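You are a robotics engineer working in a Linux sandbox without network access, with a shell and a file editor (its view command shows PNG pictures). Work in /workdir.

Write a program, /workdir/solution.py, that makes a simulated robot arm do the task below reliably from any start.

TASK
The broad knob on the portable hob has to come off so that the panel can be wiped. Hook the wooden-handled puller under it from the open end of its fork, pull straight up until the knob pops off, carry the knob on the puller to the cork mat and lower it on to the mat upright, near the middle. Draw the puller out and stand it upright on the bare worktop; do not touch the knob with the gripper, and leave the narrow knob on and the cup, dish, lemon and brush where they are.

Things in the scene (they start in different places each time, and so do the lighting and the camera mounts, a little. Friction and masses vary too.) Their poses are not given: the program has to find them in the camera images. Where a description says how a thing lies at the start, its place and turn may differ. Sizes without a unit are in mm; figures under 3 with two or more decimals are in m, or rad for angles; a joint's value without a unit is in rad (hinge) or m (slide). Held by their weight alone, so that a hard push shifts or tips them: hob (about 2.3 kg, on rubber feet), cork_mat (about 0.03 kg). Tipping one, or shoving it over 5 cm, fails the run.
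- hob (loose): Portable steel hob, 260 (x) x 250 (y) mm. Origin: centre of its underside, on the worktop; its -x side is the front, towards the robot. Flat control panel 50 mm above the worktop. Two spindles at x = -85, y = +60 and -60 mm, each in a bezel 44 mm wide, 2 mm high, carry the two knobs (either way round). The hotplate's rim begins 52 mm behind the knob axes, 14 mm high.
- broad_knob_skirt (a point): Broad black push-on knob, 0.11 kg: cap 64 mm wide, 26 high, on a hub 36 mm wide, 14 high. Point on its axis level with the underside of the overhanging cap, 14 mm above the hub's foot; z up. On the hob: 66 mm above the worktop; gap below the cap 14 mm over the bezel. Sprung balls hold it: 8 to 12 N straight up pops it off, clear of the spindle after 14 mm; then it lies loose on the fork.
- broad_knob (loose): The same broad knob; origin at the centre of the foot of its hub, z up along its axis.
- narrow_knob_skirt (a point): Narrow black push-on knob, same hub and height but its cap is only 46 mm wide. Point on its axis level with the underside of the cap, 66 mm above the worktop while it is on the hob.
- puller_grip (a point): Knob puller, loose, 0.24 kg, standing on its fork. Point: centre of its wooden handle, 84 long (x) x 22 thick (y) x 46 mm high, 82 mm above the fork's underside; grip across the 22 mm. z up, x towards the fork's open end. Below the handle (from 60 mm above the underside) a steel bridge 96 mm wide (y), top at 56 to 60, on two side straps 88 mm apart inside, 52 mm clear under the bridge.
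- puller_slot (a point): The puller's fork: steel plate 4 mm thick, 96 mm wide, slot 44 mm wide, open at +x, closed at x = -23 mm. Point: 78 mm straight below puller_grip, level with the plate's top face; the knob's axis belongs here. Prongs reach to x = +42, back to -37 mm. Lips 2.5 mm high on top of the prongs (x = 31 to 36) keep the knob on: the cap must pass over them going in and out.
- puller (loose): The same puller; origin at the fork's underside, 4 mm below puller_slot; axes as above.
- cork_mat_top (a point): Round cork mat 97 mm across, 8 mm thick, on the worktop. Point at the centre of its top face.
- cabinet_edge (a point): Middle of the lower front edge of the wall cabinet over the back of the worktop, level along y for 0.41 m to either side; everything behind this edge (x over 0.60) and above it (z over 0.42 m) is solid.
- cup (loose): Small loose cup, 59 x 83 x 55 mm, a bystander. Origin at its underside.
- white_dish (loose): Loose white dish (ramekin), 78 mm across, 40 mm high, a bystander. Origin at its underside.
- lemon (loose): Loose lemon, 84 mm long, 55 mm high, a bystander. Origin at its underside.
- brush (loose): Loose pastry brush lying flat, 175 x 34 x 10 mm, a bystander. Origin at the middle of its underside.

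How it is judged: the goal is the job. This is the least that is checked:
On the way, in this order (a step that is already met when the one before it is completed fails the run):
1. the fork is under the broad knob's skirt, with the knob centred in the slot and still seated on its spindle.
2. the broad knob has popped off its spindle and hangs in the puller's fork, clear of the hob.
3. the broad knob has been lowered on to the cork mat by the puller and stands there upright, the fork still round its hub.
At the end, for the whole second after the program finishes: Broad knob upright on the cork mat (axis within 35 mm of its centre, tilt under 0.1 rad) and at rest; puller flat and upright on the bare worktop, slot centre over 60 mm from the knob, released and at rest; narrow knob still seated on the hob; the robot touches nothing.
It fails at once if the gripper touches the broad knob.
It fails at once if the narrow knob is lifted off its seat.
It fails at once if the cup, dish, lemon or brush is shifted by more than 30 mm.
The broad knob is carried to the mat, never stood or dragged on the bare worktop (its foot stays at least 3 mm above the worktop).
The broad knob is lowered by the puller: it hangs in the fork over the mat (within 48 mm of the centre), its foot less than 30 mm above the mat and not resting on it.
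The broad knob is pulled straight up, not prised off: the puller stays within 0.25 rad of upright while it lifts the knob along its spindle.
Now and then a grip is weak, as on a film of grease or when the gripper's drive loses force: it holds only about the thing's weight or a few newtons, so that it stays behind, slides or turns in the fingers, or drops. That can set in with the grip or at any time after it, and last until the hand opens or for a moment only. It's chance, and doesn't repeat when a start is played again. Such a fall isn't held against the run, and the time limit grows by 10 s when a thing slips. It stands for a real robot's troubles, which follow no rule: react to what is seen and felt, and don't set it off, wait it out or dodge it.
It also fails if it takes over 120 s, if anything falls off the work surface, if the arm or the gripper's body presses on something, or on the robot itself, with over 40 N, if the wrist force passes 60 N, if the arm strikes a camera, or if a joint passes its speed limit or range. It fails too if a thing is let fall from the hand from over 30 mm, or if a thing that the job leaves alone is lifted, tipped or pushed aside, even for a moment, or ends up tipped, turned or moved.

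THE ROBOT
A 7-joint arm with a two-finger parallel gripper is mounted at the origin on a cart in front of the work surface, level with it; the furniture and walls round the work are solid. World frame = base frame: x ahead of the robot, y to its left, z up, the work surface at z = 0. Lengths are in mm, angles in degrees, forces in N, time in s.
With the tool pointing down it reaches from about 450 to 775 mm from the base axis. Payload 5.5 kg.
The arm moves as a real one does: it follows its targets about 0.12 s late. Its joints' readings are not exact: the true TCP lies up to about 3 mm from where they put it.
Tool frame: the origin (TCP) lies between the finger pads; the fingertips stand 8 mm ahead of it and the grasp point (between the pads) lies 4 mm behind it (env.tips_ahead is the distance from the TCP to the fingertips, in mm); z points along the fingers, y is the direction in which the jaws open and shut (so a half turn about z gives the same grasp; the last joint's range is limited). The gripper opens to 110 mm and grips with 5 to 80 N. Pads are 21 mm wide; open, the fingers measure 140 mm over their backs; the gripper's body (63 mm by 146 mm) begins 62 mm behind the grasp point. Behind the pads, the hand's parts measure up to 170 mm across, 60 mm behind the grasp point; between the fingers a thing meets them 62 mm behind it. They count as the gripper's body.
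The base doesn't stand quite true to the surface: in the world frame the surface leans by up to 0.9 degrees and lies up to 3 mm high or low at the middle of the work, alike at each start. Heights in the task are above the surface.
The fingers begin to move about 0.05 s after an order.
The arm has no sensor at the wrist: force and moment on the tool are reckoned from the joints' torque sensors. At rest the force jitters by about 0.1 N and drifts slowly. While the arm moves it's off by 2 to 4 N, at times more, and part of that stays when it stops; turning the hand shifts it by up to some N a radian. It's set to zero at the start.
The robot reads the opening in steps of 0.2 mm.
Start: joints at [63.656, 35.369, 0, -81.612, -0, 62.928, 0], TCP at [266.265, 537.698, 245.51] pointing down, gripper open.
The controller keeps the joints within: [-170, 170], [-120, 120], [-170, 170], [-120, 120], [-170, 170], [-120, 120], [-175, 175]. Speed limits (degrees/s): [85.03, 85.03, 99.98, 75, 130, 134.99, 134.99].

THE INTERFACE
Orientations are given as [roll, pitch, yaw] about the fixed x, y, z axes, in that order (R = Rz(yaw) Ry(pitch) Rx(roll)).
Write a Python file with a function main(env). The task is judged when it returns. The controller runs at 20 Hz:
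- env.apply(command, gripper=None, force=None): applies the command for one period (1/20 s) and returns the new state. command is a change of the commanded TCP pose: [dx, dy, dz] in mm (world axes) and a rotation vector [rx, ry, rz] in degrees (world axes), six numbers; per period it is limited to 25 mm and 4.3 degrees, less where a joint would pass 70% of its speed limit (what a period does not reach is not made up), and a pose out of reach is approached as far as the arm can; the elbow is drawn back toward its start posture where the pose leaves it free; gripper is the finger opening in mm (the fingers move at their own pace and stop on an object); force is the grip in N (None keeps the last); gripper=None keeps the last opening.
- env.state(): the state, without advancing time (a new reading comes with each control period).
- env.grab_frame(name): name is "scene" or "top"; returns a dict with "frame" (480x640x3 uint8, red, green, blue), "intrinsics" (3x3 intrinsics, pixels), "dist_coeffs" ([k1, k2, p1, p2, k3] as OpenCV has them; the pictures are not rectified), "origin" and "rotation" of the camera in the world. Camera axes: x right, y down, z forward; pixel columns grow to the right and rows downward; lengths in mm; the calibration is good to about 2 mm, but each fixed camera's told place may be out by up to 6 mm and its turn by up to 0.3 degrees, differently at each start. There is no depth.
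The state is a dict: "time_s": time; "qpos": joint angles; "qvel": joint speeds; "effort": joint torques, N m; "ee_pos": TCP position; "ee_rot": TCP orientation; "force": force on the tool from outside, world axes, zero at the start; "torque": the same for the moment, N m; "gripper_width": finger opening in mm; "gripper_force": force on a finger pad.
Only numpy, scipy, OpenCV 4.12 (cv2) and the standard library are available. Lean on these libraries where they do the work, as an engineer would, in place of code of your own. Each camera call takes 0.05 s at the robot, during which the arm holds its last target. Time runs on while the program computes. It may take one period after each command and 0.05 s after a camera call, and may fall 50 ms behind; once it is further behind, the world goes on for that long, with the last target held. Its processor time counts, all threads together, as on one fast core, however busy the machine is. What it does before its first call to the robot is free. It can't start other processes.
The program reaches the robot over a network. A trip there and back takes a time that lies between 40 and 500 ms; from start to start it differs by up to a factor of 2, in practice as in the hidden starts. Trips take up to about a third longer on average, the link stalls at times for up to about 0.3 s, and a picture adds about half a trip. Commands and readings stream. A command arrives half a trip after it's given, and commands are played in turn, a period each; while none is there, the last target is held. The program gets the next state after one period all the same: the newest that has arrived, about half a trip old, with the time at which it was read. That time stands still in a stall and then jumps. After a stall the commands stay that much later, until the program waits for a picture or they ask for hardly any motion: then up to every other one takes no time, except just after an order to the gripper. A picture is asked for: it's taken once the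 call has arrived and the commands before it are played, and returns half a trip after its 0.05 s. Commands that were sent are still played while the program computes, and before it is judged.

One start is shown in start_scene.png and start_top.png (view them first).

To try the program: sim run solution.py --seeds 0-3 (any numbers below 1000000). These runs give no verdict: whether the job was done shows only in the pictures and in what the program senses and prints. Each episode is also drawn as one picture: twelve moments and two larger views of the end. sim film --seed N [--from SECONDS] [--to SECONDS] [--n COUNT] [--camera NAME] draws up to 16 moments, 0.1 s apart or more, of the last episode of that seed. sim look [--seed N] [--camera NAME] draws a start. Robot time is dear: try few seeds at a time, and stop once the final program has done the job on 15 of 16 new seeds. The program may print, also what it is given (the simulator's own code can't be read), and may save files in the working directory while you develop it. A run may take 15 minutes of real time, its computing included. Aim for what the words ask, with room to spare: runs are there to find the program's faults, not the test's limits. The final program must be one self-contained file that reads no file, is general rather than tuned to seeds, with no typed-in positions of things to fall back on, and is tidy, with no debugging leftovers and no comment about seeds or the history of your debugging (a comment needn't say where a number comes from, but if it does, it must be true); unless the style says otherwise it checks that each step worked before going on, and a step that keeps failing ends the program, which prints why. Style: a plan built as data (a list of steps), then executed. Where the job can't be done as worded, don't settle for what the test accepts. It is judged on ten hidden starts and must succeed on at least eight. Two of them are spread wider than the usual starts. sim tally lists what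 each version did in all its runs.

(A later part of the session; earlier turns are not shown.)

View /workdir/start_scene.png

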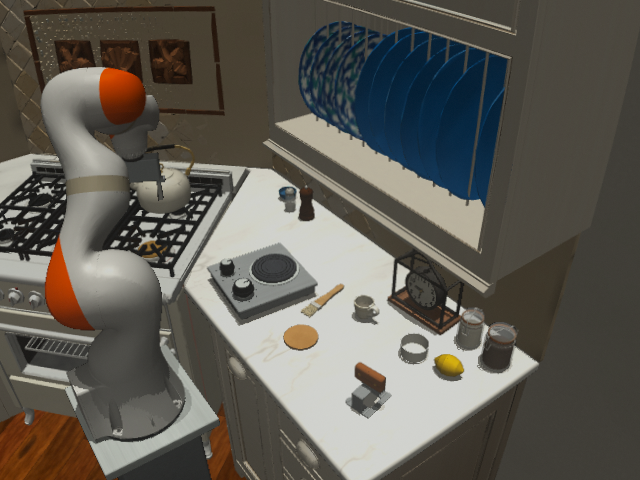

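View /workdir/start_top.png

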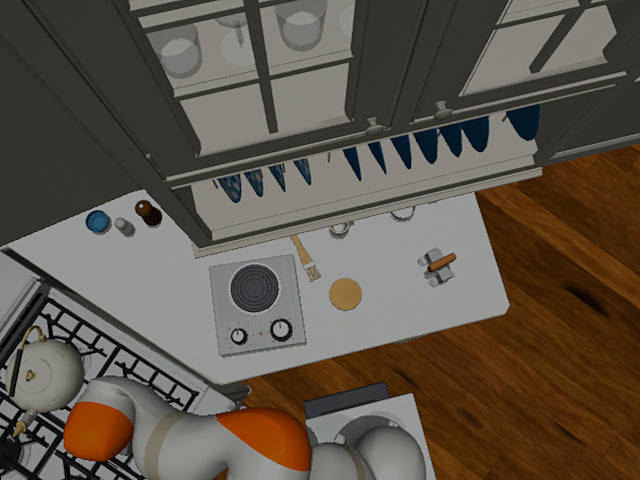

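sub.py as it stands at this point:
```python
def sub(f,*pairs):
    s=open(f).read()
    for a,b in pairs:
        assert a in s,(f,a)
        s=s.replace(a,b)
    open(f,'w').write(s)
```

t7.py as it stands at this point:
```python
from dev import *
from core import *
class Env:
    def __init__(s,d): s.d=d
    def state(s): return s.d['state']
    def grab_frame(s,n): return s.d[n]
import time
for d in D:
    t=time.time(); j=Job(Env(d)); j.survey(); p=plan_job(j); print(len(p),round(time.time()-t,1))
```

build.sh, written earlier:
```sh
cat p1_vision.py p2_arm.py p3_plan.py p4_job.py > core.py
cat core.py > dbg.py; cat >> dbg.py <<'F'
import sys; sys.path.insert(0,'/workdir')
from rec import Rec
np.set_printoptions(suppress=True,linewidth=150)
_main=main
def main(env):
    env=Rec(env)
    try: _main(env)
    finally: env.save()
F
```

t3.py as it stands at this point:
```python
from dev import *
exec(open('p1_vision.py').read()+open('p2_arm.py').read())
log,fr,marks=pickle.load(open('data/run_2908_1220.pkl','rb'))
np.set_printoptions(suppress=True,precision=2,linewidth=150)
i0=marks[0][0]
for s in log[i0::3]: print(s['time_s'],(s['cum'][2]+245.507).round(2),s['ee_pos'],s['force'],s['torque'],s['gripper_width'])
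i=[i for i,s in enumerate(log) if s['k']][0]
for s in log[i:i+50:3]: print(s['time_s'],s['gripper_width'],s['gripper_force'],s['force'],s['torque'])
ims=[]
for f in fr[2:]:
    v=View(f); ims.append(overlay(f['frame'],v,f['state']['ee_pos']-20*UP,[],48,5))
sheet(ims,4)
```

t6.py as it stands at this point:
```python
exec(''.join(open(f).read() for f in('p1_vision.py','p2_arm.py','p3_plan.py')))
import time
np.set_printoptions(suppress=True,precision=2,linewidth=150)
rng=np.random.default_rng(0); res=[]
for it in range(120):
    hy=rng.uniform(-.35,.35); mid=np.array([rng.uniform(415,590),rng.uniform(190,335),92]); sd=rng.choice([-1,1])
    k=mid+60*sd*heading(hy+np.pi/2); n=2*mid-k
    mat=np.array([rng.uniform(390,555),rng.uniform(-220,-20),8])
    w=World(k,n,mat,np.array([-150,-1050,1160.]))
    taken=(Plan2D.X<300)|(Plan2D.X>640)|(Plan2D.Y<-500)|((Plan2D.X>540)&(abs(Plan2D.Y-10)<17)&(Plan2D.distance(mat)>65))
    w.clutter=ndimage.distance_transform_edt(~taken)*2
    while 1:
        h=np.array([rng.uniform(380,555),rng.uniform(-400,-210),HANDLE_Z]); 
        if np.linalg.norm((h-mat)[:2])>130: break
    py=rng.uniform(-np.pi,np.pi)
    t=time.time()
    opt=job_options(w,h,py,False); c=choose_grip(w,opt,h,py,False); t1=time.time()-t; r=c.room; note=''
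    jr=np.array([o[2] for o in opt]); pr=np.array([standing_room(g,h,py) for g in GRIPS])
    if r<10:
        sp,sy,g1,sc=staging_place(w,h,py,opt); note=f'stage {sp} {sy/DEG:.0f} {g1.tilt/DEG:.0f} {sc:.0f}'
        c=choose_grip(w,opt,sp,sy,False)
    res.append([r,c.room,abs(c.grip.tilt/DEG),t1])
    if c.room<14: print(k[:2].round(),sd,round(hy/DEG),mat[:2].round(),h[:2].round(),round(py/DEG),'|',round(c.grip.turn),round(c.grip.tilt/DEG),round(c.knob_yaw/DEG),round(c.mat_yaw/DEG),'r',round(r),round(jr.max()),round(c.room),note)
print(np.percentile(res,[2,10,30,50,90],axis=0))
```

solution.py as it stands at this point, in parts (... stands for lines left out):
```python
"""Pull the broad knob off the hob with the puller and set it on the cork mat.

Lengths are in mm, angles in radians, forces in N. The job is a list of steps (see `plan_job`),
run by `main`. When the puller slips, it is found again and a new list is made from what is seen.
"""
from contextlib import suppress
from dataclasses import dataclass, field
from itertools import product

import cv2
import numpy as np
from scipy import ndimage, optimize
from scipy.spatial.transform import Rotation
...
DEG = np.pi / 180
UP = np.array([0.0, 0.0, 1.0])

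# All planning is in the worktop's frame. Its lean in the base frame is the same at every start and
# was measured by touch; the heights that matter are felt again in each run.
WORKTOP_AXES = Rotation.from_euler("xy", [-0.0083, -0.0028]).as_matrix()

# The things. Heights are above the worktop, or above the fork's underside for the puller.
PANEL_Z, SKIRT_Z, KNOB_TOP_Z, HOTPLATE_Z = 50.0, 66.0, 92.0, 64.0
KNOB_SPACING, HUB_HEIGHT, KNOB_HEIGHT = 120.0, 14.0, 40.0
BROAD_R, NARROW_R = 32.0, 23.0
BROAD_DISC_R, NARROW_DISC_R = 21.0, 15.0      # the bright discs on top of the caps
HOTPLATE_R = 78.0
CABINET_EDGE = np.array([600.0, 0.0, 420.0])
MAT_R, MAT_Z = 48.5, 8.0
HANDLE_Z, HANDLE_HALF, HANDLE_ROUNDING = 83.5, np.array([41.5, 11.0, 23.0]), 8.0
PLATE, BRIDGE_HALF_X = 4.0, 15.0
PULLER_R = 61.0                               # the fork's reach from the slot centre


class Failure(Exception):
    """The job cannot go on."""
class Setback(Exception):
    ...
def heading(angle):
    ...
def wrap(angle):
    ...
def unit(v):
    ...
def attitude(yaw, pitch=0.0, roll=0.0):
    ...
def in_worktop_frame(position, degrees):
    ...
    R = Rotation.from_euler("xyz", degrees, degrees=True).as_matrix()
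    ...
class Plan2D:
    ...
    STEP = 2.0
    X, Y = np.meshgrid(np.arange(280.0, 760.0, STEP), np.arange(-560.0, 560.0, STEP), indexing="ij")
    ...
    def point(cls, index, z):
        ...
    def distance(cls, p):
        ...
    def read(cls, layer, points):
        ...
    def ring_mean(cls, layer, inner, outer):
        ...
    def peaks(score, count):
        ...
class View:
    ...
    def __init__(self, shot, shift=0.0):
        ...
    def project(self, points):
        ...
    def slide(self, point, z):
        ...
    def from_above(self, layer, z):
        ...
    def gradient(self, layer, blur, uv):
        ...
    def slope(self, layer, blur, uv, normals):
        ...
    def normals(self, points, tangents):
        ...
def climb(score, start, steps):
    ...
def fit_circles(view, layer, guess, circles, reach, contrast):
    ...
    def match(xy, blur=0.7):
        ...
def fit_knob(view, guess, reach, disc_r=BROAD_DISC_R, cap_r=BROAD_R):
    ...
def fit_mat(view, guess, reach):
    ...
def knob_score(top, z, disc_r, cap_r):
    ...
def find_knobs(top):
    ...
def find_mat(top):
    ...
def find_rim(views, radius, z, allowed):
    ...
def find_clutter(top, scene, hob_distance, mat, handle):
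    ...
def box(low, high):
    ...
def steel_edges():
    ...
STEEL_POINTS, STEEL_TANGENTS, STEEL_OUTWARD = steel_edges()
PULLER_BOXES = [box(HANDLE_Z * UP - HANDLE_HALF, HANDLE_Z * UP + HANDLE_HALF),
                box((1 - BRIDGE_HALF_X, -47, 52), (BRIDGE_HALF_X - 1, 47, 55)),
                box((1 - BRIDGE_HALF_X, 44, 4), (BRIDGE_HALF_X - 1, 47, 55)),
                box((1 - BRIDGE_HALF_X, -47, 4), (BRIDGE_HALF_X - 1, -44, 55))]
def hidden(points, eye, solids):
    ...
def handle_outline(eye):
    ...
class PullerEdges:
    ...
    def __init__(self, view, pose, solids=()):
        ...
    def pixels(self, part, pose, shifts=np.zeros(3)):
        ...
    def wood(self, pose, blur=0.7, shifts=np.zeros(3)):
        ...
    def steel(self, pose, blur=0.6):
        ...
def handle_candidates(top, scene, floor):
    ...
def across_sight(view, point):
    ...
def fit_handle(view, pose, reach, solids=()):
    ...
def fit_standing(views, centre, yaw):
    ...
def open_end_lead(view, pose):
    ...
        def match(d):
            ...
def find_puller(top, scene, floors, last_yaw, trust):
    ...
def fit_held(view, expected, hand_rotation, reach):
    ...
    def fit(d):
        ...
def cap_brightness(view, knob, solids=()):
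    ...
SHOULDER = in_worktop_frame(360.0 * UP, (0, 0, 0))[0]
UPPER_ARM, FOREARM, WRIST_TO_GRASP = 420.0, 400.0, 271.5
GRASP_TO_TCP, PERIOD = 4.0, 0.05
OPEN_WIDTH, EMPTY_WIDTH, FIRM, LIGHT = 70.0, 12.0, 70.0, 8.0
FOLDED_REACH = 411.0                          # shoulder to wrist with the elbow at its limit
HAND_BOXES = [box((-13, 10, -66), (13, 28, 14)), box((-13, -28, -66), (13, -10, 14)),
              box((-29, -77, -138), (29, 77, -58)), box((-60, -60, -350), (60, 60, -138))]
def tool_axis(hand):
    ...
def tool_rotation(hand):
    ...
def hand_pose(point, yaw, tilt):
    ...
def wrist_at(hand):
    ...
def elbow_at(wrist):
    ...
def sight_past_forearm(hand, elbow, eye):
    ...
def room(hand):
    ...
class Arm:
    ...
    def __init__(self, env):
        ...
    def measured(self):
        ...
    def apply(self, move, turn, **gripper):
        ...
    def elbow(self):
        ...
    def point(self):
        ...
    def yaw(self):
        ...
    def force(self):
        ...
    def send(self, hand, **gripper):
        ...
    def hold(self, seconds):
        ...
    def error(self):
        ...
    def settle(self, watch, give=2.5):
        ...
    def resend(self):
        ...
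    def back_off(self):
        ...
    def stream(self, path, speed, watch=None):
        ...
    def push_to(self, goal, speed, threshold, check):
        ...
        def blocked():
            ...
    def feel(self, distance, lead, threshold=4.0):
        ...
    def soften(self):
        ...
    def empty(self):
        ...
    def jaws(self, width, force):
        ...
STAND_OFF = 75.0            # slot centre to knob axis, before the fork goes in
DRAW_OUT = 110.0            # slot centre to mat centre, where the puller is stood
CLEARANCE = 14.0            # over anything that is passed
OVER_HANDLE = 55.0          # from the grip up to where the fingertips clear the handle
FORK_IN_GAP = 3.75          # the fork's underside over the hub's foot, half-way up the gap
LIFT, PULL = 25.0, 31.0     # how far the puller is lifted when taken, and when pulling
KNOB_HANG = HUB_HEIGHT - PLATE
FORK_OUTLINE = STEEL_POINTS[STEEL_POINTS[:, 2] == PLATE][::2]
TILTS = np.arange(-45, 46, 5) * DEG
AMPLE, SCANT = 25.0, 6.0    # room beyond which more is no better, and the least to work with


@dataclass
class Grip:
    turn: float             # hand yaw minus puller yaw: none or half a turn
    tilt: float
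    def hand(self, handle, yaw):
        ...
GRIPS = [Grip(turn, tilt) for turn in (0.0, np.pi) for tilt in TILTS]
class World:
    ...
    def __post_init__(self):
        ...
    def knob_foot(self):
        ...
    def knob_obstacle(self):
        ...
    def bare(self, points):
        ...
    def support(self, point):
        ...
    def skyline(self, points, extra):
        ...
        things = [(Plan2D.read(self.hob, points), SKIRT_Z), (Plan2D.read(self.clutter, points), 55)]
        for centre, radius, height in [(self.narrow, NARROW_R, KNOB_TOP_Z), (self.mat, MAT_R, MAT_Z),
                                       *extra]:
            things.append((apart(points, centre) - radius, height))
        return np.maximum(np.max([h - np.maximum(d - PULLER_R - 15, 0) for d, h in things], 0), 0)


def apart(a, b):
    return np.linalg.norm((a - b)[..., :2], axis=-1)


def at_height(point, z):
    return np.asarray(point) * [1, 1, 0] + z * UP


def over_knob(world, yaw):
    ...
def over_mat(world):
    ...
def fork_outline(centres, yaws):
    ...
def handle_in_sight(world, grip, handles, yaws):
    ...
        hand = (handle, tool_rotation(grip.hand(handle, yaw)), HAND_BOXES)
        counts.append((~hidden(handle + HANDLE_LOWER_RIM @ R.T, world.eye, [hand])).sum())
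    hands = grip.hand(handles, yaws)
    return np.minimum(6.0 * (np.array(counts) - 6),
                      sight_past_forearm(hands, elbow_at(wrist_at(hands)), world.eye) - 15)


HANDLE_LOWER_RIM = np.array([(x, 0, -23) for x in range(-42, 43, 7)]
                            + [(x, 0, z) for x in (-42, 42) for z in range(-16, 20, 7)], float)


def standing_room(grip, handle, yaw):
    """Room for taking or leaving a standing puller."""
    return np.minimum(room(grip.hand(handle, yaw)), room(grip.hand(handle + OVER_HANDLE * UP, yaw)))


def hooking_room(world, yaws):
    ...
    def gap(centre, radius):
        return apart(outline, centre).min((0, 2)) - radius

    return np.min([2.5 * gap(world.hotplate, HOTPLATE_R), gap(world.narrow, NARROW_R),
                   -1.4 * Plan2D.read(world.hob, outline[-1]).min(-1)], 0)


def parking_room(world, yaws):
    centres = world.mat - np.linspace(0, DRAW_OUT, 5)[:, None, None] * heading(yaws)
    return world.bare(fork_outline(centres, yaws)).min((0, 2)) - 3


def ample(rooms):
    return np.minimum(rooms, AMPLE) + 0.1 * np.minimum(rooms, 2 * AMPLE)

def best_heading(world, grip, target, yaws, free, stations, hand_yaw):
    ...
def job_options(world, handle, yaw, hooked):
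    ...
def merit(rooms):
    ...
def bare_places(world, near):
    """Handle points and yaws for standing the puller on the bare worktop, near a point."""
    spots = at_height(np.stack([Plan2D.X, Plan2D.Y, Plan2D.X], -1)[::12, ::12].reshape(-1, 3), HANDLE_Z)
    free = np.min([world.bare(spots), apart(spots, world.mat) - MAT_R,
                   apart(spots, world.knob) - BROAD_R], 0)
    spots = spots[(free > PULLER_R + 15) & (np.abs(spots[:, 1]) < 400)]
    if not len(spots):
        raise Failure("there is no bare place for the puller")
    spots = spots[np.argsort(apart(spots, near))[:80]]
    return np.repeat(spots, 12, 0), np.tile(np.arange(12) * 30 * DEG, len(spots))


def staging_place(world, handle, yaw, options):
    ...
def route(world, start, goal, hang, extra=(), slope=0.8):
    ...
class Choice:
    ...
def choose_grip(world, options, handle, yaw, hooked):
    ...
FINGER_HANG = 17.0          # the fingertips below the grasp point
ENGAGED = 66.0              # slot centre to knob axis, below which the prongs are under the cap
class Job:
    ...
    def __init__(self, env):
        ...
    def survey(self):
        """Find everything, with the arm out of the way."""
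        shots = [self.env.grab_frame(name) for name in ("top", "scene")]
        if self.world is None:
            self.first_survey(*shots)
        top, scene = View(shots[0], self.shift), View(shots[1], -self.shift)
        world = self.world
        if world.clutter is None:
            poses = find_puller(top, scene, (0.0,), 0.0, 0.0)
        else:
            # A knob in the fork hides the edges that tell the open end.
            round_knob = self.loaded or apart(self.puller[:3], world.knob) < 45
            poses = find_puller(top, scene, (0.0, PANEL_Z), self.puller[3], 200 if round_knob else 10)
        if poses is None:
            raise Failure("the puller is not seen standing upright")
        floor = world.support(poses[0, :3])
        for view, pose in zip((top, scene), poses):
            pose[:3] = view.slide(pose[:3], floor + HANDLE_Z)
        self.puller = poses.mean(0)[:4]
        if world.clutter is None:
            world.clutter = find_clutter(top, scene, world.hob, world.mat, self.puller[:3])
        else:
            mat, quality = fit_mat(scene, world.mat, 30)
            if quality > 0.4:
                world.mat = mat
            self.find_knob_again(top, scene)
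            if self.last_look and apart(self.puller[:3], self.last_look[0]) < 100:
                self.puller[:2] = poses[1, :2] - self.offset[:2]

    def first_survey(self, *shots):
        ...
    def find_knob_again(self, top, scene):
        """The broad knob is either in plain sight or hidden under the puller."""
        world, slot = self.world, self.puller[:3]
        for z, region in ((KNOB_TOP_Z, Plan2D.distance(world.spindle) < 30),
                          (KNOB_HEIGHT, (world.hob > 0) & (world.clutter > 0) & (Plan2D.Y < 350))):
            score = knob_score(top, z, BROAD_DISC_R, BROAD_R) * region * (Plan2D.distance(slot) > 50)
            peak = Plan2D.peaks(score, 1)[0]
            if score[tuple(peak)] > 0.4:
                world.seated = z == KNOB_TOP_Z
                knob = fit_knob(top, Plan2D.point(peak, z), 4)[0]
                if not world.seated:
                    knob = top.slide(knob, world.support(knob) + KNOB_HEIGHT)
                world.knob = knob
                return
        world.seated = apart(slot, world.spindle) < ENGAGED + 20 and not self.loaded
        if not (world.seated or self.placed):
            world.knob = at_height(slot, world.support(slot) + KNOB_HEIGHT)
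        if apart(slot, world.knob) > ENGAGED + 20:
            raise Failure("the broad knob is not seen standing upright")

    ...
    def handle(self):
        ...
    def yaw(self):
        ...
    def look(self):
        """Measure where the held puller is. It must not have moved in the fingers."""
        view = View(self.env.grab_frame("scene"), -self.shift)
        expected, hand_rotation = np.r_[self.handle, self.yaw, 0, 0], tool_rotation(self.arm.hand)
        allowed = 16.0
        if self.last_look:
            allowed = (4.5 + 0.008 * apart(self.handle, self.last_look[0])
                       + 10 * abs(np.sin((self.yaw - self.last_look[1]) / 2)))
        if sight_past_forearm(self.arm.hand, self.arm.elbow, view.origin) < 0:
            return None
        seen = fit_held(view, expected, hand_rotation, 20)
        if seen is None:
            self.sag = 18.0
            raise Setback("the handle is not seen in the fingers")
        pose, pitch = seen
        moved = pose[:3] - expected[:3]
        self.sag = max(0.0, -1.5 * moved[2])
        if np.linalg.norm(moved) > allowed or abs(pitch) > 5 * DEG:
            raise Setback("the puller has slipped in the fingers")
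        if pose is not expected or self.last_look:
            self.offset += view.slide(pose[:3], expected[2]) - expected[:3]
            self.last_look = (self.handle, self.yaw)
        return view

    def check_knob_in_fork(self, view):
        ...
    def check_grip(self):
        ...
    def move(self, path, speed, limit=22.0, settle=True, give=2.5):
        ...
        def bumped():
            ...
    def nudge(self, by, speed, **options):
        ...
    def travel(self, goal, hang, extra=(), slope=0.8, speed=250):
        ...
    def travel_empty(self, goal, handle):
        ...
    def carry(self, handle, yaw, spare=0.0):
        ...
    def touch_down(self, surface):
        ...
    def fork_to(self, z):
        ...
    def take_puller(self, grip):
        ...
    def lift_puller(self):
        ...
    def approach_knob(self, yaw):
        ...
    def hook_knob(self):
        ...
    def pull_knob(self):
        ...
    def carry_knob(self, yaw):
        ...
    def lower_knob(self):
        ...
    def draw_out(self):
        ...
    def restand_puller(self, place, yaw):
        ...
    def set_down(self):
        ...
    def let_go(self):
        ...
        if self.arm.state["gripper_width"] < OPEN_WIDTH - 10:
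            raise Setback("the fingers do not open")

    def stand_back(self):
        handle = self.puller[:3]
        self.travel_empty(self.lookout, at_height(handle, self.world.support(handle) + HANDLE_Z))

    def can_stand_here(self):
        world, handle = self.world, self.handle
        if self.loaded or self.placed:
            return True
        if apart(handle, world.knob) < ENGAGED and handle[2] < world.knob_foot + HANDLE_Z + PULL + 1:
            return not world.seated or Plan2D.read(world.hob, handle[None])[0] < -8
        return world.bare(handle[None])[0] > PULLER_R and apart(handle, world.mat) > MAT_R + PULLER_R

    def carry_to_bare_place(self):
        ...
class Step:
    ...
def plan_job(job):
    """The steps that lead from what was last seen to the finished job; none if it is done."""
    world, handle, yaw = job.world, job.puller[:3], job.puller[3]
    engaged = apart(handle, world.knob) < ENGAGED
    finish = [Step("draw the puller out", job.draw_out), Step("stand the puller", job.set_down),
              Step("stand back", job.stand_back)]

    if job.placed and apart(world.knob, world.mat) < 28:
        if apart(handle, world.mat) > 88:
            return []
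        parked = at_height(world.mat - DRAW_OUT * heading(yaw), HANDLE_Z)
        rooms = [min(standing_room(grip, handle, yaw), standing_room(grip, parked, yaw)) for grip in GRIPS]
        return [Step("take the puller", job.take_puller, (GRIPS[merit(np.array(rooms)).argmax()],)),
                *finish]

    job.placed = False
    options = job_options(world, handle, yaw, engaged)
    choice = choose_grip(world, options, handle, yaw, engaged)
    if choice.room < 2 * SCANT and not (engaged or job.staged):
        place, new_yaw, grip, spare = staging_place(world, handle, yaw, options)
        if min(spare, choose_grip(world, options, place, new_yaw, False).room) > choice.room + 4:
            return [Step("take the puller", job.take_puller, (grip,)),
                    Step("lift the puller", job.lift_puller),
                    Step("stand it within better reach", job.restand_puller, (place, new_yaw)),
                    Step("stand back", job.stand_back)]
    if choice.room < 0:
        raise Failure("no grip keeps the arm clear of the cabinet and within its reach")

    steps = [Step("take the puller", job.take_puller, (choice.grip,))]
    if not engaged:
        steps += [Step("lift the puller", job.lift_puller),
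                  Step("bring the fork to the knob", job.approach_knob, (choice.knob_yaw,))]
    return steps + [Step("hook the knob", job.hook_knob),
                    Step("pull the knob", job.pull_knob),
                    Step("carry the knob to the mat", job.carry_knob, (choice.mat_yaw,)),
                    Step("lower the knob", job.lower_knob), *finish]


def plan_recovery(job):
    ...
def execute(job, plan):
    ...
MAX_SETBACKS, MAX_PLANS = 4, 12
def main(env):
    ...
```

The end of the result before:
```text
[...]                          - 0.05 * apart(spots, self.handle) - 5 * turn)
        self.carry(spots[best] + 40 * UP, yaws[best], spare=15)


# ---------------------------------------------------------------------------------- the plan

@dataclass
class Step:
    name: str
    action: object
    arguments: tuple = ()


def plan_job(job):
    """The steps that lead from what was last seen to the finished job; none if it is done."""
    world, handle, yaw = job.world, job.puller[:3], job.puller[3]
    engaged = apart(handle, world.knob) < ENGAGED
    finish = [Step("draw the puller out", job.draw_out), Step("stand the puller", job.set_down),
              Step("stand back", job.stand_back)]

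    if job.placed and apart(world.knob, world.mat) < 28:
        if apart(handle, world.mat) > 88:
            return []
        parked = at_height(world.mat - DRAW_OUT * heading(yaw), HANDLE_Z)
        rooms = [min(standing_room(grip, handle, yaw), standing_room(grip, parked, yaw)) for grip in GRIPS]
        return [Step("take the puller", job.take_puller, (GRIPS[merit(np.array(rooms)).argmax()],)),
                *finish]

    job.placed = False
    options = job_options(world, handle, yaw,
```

```bash
cd /workdir; sed -i 's/Plan2D/Grid/g' p?_*.py; python3 - <<'E'
from sub import sub
sub('p1_vision.py',
("PANEL_Z, SKIRT_Z, KNOB_TOP_Z, HOTPLATE_Z = 50.0, 66.0, 92.0, 64.0","PANEL_Z, SKIRT_Z, KNOB_TOP_Z = 50.0, 66.0, 92.0"),
("HANDLE_Z, HANDLE_HALF,","# The handle's centre height, half sizes and rounding are those of its outline in the pictures.\nHANDLE_Z, HANDLE_HALF,"),
("CABINET_EDGE = np.array([600.0, 0.0, 420.0])\n","CABINET_EDGE = np.array([600.0, 0.0, 420.0])\nWORKTOP_LEFT = 350.0                          # further to the left its front runs into the stove\n"),
("        allowed &= Grid.distance(mat) < 350\n","        allowed &= (Grid.distance(mat) > MAT_R + rim_r + 8) & (Grid.distance(mat) < 350)\n"),
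('''The job is a list of steps (see `plan_job`),
run by `main`. When the puller slips, it is found again and a new list is made from what is seen.''','''`plan_job` turns what the cameras show into a
list of steps, which `execute` runs. After a step that did not work, `plan_recovery` puts the puller
down, and the job is planned again from what is seen then.'''))
s=open('p3_plan.py').read()
rim=s[s.index("HANDLE_LOWER_RIM = "):s.index("def standing_room")]
sub('p3_plan.py',(rim,""),("TILTS = ",rim.rstrip()+"\nTILTS = "),
("AMPLE, SCANT = 25.0, 6.0    # room beyond which more is no better, and the least to work with","AMPLE, SCANT = 25.0, 12.0   # room beyond which more is no better, and below which to take hold anew"),
("(np.abs(spots[:, 1]) < 400)","(spots[:, 1] < WORKTOP_LEFT)"),
("def parking_room(world, yaws):\n","def parking_room(world, yaws):\n    \"\"\"Room for the fork on its way from the middle of the mat to where it is stood.\"\"\"\n"),
("def apart(a, b):\n","def apart(a, b):\n    \"\"\"Level distance.\"\"\"\n"))
sub('p4_job.py',("2 * SCANT","SCANT"),
("(KNOB_HEIGHT, (world.hob > 0) & (world.clutter > 0) & (Grid.Y < 350))","(KNOB_HEIGHT, worktop)"),
("        for z, region in","        worktop = (world.hob > 0) & (world.clutter > 0) & (Grid.Y < WORKTOP_LEFT)\n        for z, region in"),
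("if apart(handle, world.mat) > 88:","if apart(handle, world.mat) > 88 and apart(handle, world.knob) > STAND_OFF:"),
('''        rooms = [min(standing_room(grip, handle, yaw), standing_room(grip, parked, yaw)) for grip in GRIPS]
        return [Step("take the puller", job.take_puller, (GRIPS[merit(np.array(rooms)).argmax()],)),
                *finish]''','''        rooms = np.array([standing_room(grip, np.array([handle, parked]), yaw).min() for grip in GRIPS])
        return [Step("take the puller", job.take_puller, (GRIPS[merit(rooms).argmax()],)), *finish]'''),
('''            if self.last_look and apart(self.puller[:3], self.last_look[0]) < 100:
''','''            if self.last_look and apart(self.puller[:3], self.last_look[0]) < 100:
                # Hereabouts it is known how the scene camera and the arm differ.
'''),
('''It must not have moved in the fingers."""''','''It must not have moved in the fingers.

        Gives the picture, or None if the arm is in the way.
        """'''),
("    def can_stand_here(self):\n","    def can_stand_here(self):\n        \"\"\"Whether the held puller may be put straight down.\"\"\"\n"))
E
sh build.sh; python3 t7.py | grep -c choice; python3 -m pyflakes solution.py 2>&1 | head; awk 'length>104' solution.py; grep -n -i 'seed\|dbg' solution.py; cat -s solution.py | wc -l; sim run solution.py --seeds 100-115 > final1.txt; grep -v ' s  \(take\|lift\|bring\|hook\|pull\|carry the k\|lower\|draw\|stand\)\|printed\|drawn' final1.txt
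```

```text
12
solution.py:398:21: local variable 'lead' is assigned to but never used
1344
seed 100: ran (52.17 s, 2.31 s of it while the program computed)
  peaks (forces smoothed over 0.04 s; joint_speed as a share of its limit): {'wrist_N': 17.38, 'joint_speed': 0.43}
    Done: the knob stands on the mat and the puller on the worktop.
seed 101: ran (50.13 s, 2.27 s of it while the program computed)
  peaks (forces smoothed over 0.04 s; joint_speed as a share of its limit): {'wrist_N': 18.52, 'joint_speed': 0.54}
    Done: the knob stands on the mat and the puller on the worktop.
seed 102: ran (2.59 s, 0.33 s of it while the program computed)
  peaks (forces smoothed over 0.04 s; joint_speed as a share of its limit): {'wrist_N': 0.04, 'joint_speed': 0.0}
    Stopped: the cameras do not agree about the knobs and the mat.
seed 103: ran (47.58 s, 1.98 s of it while the program computed)
  peaks (forces smoothed over 0.04 s; joint_speed as a share of its limit): {'wrist_N': 22.0, 'joint_speed': 0.41}
    Done: the knob stands on the mat and the puller on the worktop.
seed 104: ran (50.82 s, 1.91 s of it while the program computed)
  peaks (forces smoothed over 0.04 s; joint_speed as a share of its limit): {'wrist_N': 16.2, 'joint_speed': 0.48}
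    Done: the knob stands on the mat and the puller on the worktop.
seed 105: ran (47.9 s, 1.6 s of it while the program computed)
  peaks (forces smoothed over 0.04 s; joint_speed as a share of its limit): {'wrist_N': 25.42, 'joint_speed': 0.32}
    Done: the knob stands on the mat and the puller on the worktop.
seed 106: ran (53.2 s, 2.06 s of it while the program computed)
  peaks (forces smoothed over 0.04 s; joint_speed as a share of its limit): {'wrist_N': 18.04, 'joint_speed': 0.5}
    Done: the knob stands on the mat and the puller on the worktop.
seed 107: ran (50.79 s, 1.38 s of it while the program computed)
  peaks (forces smoothed over 0.04 s; joint_speed as a share of its limit): {'wrist_N': 16.65, 'joint_speed': 0.48}
    Done: the knob stands on the mat and the puller on the worktop.
seed 108: ran (68.9 s, 2.59 s of it while the program computed)
  peaks (forces smoothed over 0.04 s; joint_speed as a share of its limit): {'wrist_N': 15.8, 'joint_speed': 0.6}
    Done: the knob stands on the mat and the puller on the worktop.
seed 109: ran (45.8 s, 2.35 s of it while the program computed)
  peaks (forces smoothed over 0.04 s; joint_speed as a share of its limit): {'wrist_N': 16.46, 'joint_speed': 0.54}
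    Done: the knob stands on the mat and the puller on the worktop.
seed 110: ran (50.59 s, 2.38 s of it while the program computed)
  peaks (forces smoothed over 0.04 s; joint_speed as a share of its limit): {'wrist_N': 21.85, 'joint_speed': 0.33}
    Done: the knob stands on the mat and the puller on the worktop.
seed 111: ran (3.53 s, 1.08 s of it while the program computed)
  peaks (forces smoothed over 0.04 s; joint_speed as a share of its limit): {'wrist_N': 0.4, 'joint_speed': 0.05}
    Stopped: no path keeps the arm clear of the cabinet and within its reach.
seed 112: ran (47.75 s, 2.14 s of it while the program computed)
  peaks (forces smoothed over 0.04 s; joint_speed as a share of its limit): {'wrist_N': 20.03, 'joint_speed': 0.45}
    Done: the knob stands on the mat and the puller on the worktop.
seed 113: ran (101.67 s, 5.25 s of it while the program computed)
  peaks (forces smoothed over 0.04 s; joint_speed as a share of its limit): {'wrist_N': 15.33, 'joint_speed': 0.57}
    Setback: the puller has slipped in the fingers.
     27.3 s  put the puller down
    Setback: the knob is not seen in the fork.
     47.0 s  put the puller down
    Setback: the knob is not seen in the fork.
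     65.7 s  put the puller down
    Setback: the knob is not seen in the fork.
     84.2 s  put the puller down
    Setback: the grip has lost its force.
    Stopped: the steps keep failing.
seed 114: ran (86.07 s, 3.29 s of it while the program computed)
  peaks (forces smoothed over 0.04 s; joint_speed as a share of its limit): {'wrist_N': 17.62, 'joint_speed': 0.45}
    Setback: the grip has lost its force.
      9.7 s  put the puller down
    Setback: the grip has lost its force.
     26.9 s  put the puller down
    Done: the knob stands on the mat and the puller on the worktop.
seed 115: ran (48.23 s, 2.09 s of it while the program computed)
  peaks (forces smoothed over 0.04 s; joint_speed as a share of its limit): {'wrist_N': 25.36, 'joint_speed': 0.28}
    Done: the knob stands on the mat and the puller on the worktop.
16 run
```

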